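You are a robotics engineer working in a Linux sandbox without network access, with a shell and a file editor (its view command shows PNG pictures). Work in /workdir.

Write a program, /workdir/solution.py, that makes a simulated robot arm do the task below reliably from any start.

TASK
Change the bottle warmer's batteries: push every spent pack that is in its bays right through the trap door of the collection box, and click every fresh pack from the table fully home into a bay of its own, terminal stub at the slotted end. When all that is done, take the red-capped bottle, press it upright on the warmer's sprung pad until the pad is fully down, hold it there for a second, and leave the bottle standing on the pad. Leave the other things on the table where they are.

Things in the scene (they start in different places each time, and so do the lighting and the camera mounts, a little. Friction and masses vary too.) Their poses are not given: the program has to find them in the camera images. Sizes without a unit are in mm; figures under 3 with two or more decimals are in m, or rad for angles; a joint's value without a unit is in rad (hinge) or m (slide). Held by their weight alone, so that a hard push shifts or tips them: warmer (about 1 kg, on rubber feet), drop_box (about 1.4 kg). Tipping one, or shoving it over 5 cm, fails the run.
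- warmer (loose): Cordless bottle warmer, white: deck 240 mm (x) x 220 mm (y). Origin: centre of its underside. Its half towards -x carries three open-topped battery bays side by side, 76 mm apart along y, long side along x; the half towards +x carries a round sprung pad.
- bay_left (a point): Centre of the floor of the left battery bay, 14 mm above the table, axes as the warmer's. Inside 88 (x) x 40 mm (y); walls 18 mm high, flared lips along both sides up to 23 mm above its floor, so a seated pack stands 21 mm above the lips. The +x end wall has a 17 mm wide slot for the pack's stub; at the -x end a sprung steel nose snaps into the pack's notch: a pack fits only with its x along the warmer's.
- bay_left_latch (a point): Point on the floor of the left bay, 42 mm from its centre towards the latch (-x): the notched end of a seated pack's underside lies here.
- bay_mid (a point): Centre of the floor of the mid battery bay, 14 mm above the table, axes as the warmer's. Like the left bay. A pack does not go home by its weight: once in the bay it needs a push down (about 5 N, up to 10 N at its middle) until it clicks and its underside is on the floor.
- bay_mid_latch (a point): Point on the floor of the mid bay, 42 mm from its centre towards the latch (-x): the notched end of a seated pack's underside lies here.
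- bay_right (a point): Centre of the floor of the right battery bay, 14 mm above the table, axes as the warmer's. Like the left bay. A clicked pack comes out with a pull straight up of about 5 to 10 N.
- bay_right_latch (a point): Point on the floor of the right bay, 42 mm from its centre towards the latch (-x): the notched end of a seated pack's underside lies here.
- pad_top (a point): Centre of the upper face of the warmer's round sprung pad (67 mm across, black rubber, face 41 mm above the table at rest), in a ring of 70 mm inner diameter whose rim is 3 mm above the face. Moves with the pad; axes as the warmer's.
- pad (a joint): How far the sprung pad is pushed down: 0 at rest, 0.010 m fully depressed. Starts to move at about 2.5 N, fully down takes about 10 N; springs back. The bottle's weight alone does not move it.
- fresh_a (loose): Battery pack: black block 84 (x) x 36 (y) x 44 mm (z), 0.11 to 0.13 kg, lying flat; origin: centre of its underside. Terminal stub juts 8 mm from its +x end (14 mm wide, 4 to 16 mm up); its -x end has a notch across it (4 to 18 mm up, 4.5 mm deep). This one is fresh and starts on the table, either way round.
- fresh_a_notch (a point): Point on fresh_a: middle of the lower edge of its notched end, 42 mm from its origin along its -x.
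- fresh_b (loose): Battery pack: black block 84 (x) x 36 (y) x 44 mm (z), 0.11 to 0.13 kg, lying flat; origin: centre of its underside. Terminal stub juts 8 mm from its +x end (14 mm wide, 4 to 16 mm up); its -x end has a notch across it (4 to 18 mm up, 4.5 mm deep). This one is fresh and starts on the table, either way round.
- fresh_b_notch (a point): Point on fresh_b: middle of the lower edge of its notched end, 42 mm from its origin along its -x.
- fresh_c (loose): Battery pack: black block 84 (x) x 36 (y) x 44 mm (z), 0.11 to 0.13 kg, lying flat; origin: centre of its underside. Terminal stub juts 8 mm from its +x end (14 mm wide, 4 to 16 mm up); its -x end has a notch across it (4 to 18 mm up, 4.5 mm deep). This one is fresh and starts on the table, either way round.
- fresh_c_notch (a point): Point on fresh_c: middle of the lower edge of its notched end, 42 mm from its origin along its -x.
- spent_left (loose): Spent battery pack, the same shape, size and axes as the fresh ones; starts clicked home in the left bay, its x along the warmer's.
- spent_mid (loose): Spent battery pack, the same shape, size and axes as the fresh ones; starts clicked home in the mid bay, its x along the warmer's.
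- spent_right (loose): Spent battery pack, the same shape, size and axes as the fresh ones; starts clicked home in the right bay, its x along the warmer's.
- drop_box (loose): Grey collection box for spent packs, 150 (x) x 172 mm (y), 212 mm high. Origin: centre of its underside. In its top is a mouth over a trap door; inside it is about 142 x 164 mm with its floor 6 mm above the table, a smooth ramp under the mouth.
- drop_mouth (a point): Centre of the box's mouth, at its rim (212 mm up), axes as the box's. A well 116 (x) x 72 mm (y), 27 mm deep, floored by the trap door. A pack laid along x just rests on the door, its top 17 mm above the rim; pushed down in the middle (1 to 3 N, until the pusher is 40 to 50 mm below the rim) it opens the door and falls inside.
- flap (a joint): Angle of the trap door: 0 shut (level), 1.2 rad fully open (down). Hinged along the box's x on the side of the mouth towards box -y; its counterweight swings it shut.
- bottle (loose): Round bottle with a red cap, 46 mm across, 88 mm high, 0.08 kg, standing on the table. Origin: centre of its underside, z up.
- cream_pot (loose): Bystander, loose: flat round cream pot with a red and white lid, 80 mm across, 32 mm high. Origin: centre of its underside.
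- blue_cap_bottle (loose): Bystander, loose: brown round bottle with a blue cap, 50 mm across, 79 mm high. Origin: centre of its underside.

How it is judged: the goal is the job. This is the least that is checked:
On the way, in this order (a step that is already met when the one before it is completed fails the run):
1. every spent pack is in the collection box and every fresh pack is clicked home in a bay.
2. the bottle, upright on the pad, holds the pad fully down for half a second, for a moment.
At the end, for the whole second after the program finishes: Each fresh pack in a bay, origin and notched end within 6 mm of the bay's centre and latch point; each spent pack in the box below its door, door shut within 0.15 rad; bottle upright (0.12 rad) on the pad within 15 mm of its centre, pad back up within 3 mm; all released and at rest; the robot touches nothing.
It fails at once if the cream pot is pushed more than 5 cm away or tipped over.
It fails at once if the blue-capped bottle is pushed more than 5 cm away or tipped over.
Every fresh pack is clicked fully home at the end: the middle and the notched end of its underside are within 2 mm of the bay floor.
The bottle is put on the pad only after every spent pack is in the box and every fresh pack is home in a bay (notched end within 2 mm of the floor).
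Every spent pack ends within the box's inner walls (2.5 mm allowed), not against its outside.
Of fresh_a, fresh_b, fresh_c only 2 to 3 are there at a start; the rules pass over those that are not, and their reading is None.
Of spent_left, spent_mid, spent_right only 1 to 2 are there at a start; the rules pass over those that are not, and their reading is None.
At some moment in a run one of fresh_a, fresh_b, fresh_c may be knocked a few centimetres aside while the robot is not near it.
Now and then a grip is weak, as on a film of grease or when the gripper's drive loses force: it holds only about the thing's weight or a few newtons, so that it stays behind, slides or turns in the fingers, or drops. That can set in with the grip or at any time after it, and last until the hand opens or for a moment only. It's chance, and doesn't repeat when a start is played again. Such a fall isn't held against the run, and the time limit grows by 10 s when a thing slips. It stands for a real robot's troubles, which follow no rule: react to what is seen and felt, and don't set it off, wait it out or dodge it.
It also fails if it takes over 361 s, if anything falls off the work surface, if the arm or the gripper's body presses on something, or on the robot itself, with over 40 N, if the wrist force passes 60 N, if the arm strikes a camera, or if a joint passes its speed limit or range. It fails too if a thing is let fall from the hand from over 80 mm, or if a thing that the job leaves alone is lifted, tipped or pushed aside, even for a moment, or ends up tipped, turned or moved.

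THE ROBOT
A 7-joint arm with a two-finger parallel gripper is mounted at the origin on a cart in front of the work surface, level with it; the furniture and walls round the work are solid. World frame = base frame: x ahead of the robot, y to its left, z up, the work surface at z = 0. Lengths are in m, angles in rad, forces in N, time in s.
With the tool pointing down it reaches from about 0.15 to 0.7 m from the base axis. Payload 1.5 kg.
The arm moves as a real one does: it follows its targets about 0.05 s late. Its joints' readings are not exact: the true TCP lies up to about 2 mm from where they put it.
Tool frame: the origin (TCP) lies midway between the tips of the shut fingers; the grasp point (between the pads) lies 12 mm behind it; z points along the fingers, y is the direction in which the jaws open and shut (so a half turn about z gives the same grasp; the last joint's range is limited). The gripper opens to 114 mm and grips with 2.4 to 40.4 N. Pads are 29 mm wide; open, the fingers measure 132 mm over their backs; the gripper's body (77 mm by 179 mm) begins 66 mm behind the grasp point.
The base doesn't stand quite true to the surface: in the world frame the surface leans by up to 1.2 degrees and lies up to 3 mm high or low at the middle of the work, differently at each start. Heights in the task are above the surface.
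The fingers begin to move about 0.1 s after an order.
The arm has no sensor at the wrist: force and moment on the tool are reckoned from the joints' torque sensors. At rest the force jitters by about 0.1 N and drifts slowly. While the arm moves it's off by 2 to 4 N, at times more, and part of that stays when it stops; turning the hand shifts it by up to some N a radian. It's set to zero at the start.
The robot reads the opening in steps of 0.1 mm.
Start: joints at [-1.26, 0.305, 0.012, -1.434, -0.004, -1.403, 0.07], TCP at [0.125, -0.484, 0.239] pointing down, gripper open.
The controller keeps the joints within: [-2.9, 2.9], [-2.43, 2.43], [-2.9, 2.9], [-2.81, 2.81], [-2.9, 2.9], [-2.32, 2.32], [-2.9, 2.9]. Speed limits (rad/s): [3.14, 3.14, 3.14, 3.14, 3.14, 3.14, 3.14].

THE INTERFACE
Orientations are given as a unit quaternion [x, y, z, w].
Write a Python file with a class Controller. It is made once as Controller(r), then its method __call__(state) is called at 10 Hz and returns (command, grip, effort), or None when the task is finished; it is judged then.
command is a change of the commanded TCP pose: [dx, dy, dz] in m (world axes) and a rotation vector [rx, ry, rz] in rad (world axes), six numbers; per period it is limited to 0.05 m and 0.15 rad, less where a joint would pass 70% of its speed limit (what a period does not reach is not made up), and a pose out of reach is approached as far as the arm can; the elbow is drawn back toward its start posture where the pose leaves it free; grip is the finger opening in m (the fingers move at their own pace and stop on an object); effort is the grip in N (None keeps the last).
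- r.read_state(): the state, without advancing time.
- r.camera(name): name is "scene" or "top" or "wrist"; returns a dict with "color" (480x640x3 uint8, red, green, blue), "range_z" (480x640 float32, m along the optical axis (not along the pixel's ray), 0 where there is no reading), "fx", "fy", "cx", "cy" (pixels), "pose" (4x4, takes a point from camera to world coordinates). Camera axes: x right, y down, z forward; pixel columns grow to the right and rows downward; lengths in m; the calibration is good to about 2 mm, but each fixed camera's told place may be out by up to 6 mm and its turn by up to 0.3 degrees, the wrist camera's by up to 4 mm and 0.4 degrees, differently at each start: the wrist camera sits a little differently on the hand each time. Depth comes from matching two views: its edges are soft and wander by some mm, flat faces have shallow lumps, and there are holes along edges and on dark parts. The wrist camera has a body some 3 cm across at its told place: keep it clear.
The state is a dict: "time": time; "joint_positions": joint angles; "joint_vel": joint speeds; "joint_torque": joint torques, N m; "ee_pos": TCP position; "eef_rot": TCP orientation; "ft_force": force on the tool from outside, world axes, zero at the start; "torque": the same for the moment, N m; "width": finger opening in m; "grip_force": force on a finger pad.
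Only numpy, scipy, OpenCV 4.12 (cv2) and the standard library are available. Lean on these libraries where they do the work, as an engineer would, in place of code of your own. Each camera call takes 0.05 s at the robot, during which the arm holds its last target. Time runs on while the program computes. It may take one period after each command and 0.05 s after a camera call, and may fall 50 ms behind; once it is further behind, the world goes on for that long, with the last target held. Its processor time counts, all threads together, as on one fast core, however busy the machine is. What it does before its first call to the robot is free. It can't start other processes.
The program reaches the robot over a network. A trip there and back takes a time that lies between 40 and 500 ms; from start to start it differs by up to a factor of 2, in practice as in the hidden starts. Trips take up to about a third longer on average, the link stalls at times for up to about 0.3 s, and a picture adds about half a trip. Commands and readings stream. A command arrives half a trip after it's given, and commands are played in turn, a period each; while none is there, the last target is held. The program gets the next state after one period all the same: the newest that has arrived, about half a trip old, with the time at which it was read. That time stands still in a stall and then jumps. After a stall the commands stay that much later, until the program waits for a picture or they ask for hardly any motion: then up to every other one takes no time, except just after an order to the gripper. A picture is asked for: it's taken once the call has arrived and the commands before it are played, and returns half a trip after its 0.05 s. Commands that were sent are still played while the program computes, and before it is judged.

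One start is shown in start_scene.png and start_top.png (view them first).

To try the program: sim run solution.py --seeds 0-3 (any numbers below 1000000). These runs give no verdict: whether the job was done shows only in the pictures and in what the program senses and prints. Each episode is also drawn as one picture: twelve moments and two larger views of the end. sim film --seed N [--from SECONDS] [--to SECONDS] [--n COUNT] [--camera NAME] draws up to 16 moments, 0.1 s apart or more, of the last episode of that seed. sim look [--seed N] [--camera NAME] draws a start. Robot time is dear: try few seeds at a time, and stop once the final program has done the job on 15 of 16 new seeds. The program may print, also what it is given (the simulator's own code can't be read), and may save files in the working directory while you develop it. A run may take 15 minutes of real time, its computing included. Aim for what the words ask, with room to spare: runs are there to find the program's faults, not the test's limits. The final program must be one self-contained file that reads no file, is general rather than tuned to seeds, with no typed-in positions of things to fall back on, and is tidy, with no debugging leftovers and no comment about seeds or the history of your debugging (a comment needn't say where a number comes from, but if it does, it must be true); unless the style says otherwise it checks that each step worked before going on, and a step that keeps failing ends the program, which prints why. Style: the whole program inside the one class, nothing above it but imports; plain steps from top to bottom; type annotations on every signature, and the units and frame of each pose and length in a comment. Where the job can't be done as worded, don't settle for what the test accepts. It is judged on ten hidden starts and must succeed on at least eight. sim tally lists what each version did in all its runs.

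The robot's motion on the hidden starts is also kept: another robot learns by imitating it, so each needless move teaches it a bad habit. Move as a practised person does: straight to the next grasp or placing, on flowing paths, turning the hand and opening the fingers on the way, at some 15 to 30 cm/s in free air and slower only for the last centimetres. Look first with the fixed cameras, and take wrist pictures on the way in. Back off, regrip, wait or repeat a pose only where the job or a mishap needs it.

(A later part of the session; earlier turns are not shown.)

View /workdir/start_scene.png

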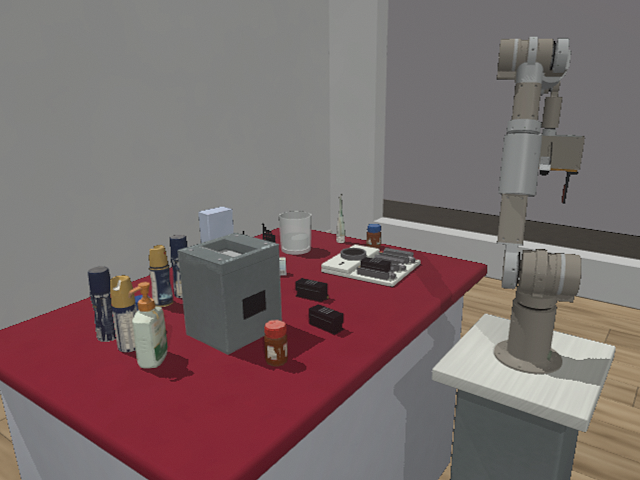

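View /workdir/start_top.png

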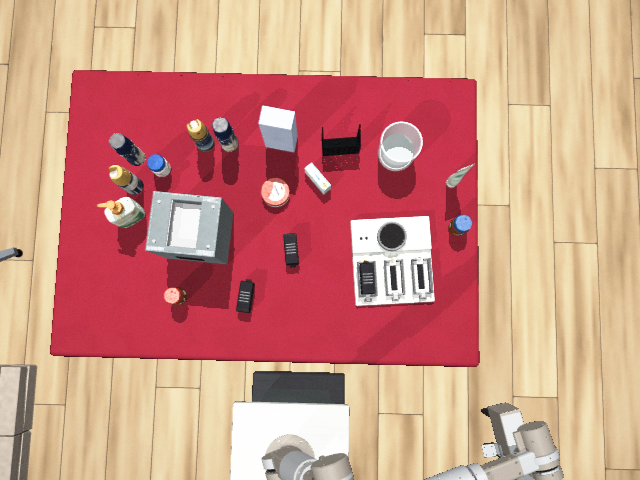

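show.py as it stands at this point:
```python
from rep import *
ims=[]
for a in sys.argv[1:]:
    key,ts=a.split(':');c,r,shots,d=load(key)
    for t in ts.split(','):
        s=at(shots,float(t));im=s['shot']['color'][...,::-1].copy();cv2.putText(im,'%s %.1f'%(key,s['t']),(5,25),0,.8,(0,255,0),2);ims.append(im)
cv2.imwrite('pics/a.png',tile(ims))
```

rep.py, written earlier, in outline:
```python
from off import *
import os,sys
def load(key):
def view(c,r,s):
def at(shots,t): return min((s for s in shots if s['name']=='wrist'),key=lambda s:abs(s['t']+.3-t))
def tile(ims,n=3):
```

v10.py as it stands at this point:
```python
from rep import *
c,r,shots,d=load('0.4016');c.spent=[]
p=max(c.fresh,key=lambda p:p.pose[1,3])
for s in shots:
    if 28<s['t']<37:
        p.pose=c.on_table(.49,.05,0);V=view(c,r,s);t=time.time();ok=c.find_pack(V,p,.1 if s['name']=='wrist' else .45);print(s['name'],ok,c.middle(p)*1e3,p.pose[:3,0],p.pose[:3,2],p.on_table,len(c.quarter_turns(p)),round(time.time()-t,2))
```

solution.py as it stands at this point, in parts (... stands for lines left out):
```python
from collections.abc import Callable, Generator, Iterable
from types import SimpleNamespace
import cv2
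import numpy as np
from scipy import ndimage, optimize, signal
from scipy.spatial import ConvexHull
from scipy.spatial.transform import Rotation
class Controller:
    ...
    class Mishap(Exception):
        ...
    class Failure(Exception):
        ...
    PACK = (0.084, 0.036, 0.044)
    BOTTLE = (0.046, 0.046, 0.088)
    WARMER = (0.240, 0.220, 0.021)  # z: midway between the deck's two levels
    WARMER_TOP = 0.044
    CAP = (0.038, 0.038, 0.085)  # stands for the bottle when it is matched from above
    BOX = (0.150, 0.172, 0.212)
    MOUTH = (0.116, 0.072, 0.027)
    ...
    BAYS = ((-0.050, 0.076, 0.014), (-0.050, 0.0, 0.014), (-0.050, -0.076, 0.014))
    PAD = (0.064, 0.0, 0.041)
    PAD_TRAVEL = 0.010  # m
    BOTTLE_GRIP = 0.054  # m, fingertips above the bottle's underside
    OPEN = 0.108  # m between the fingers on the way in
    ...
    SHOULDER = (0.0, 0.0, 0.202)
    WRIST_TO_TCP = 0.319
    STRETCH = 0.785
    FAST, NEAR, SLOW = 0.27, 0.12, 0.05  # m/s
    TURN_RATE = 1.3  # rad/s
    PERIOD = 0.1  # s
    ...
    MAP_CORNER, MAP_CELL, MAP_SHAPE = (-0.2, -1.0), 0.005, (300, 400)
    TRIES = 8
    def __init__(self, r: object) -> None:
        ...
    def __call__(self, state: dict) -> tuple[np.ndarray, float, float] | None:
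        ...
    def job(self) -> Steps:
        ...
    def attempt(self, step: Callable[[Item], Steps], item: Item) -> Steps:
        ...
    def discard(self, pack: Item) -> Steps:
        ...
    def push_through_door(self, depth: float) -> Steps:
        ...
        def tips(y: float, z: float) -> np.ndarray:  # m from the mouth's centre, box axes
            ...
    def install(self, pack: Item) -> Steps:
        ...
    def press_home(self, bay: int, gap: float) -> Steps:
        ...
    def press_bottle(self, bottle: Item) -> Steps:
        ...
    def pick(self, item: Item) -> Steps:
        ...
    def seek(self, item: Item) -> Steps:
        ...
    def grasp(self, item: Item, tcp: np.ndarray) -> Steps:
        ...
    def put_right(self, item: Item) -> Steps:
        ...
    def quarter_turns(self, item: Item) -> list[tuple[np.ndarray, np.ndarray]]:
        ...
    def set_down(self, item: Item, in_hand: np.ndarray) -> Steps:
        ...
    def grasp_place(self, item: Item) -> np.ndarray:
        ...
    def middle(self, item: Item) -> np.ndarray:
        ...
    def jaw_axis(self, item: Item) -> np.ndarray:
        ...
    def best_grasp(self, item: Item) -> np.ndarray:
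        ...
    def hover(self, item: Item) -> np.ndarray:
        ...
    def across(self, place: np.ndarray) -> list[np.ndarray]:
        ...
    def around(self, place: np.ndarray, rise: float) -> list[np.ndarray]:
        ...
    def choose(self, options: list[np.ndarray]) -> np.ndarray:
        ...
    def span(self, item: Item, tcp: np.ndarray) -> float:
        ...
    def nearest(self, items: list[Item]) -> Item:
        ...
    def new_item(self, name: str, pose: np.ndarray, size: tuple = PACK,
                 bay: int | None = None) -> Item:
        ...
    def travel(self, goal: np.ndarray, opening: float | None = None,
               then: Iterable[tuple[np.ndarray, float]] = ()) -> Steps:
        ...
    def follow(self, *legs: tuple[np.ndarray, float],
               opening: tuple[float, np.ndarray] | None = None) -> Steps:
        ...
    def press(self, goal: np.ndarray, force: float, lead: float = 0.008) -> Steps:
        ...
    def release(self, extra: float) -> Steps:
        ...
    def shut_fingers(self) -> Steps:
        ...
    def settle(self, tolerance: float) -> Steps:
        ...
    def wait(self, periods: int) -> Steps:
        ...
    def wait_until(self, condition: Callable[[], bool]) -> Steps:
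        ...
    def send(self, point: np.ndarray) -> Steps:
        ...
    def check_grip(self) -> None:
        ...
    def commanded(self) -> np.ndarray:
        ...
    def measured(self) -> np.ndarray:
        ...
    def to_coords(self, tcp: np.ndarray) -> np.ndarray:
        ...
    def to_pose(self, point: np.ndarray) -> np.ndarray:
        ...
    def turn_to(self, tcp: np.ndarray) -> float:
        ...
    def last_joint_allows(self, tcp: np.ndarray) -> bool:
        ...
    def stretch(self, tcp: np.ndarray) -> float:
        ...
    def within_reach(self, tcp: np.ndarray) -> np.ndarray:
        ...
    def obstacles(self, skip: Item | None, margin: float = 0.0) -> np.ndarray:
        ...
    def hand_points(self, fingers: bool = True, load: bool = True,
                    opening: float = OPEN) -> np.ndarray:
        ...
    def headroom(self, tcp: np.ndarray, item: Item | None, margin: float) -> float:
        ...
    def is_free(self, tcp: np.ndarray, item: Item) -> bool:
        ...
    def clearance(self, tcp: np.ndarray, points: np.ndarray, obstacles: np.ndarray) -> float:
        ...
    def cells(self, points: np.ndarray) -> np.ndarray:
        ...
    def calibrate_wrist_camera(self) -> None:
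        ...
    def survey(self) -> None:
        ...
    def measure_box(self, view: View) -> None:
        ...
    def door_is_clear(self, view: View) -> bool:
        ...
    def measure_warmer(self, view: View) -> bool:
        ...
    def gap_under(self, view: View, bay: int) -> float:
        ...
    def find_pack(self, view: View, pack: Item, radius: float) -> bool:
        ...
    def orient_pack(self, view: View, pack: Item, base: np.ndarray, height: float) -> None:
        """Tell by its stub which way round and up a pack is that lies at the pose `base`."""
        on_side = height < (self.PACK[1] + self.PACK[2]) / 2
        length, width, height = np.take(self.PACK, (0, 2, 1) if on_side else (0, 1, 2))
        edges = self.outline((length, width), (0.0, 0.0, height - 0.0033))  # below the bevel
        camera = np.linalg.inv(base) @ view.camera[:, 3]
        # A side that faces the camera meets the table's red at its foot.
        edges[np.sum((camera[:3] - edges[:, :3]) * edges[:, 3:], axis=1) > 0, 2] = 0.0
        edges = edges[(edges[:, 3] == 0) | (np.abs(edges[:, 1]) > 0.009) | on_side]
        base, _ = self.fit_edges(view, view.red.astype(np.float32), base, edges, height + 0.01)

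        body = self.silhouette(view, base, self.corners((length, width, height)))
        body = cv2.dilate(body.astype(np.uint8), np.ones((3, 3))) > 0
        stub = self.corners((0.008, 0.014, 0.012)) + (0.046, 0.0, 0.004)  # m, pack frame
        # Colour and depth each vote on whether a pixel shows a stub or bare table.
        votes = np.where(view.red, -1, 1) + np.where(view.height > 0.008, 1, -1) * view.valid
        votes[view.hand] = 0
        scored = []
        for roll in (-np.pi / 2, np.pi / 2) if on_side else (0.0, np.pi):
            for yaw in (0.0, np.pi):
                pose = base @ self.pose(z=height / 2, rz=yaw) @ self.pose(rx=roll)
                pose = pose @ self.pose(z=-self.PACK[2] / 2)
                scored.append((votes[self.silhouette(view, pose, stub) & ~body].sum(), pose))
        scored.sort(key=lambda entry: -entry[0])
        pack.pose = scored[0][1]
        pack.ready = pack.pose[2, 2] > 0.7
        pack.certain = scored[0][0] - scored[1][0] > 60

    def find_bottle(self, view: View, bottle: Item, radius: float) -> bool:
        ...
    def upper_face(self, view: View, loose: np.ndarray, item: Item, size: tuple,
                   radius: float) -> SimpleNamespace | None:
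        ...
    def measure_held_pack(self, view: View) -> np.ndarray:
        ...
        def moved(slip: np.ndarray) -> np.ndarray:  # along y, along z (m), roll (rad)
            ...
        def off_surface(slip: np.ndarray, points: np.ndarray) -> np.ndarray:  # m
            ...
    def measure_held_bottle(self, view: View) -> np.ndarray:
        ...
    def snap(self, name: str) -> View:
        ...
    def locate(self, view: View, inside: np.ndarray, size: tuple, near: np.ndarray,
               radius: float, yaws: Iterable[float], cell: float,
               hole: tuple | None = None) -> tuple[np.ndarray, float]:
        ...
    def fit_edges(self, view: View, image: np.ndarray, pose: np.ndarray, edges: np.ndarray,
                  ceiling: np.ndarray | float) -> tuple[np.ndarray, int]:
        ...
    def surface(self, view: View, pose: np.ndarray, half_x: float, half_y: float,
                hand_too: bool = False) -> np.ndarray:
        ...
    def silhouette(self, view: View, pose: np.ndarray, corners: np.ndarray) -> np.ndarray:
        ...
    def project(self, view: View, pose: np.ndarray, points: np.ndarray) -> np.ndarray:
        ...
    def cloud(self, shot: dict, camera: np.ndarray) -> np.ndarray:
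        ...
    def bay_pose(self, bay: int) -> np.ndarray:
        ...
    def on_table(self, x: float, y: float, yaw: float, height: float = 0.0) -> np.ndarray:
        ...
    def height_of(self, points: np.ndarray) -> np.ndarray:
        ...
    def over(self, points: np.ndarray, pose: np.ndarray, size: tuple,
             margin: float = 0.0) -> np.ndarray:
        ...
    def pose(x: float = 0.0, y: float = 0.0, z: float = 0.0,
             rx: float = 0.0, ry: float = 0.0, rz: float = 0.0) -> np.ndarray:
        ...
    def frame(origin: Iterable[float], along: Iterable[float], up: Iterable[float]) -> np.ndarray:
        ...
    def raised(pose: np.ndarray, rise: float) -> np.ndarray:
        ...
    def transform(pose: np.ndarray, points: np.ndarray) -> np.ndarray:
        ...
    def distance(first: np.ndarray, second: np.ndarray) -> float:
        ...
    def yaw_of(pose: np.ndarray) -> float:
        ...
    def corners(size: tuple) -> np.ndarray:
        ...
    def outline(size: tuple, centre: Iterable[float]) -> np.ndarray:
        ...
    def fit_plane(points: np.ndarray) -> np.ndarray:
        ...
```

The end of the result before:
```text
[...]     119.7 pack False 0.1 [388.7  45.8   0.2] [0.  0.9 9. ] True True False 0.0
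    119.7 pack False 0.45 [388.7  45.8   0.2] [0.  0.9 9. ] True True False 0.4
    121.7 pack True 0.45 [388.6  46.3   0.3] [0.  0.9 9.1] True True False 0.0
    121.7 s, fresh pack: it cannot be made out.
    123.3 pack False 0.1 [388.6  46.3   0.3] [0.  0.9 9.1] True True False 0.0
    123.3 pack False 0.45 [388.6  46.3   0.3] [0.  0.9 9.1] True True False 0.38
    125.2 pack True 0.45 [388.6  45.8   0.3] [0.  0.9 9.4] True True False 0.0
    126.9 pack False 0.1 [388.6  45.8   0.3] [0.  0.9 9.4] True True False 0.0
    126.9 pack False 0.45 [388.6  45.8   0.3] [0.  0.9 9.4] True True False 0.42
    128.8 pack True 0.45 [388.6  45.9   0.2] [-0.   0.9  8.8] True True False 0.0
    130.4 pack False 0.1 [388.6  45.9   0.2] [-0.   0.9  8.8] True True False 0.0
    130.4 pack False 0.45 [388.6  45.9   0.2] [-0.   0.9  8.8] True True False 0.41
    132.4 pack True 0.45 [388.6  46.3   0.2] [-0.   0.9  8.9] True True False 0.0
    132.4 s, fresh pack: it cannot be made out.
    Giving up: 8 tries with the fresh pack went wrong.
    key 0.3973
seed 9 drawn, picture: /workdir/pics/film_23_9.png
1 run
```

```bash
cd /workdir; python3 show.py 0.3973:15.5,24.8,26.8,51.4,52.6,40.9; cat > v10.py <<'E'
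from rep import *
c,r,shots,d=load('0.3973');c.spent=[]
print([f(p.pose) for p in c.fresh])
o=c.locate
def w(*a):
    x=o(*a);print('   ',f(x[0]),x[1]);return x
c.locate=w
o2=c.silhouette
for t,xy in((15.5,(.43,.15)),(24.8,(.43,.15)),(26.8,(.43,.14)),(51.4,(.4,.02)),(52.6,(.388,.045))):
    p=min(c.fresh,key=lambda p:np.hypot(*(p.pose[:2,3]-xy)));p.pose=c.on_table(*xy,0);V=view(c,r,at(shots,t));print(t,c.find_pack(V,p,.1),f(p.pose),V.tcp[:3,3])
E
sed -i 's/^        pack.pose = scored\[0\]\[1\]/        pack.pose = scored[0][1];print("   scores",[int(x[0]) for x in scored])/' solution.py; python3 v10.py;  sed -i 's/;print("   scores.*//' solution.py
```

View /workdir/pics/a.png

```text
['[439.1  154.49   0.41] rpy[-0.29  0.79 10.  ]', '[451.1   -1.51   1.41] rpy[-0.34  0.76  6.  ]', '[587.1   26.49  -0.52] rpy[ -0.62   0.56 -18.  ]']
    [428.76 150.    -0.89] rpy[-0.48  1.14 14.  ] 0.5882266759872437
    [430.   150.     0.56] rpy[-0.42  0.72  0.  ] 0.0
   scores [47, 0, -526, -602]
15.5 True [426.68 155.76  -0.92] rpy[   0.53   -1.12 -168.64] [0.42 0.15 0.12]
    [438.13 140.    -1.01] rpy[-0.31  1.16 22.  ] 0.800388753414154
    [430.   150.    -0.91] rpy[-0.74  0.99  0.  ] 0.0
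   scores [-216, -232, -374, -428]
24.8 True [429.42 158.2   16.91] rpy[89.78  1.18 26.48] [0.41 0.14 0.12]
    [438.64 140.    -1.06] rpy[-0.31  1.17 22.  ] 0.45525994896888733
    [430.   140.    -0.87] rpy[-0.73  0.96 -0.  ] 0.0
26.8 False [430.   140.    -0.87] rpy[-0.73  0.96 -0.  ] [0.42 0.13 0.12]
    [390.83  44.37   0.84] rpy[ 0.02  0.93 10.  ] 0.9561302661895752
    [400.    20.     1.11] rpy[-0.72  0.97  0.  ] 0.0
   scores [337, 168, 0, -514]
51.4 True [388.45  44.83   0.88] rpy[-0.01  0.93  8.52] [0.47 0.   0.12]
    [386.81  47.8    0.47] rpy[-0.05  0.93  6.  ] 0.4193613529205322
    [388.    45.     0.89] rpy[-0.14  0.92  0.  ] 0.0
52.6 False [388.    45.     0.89] rpy[-0.14  0.92  0.  ] [0.41 0.05 0.12]
```

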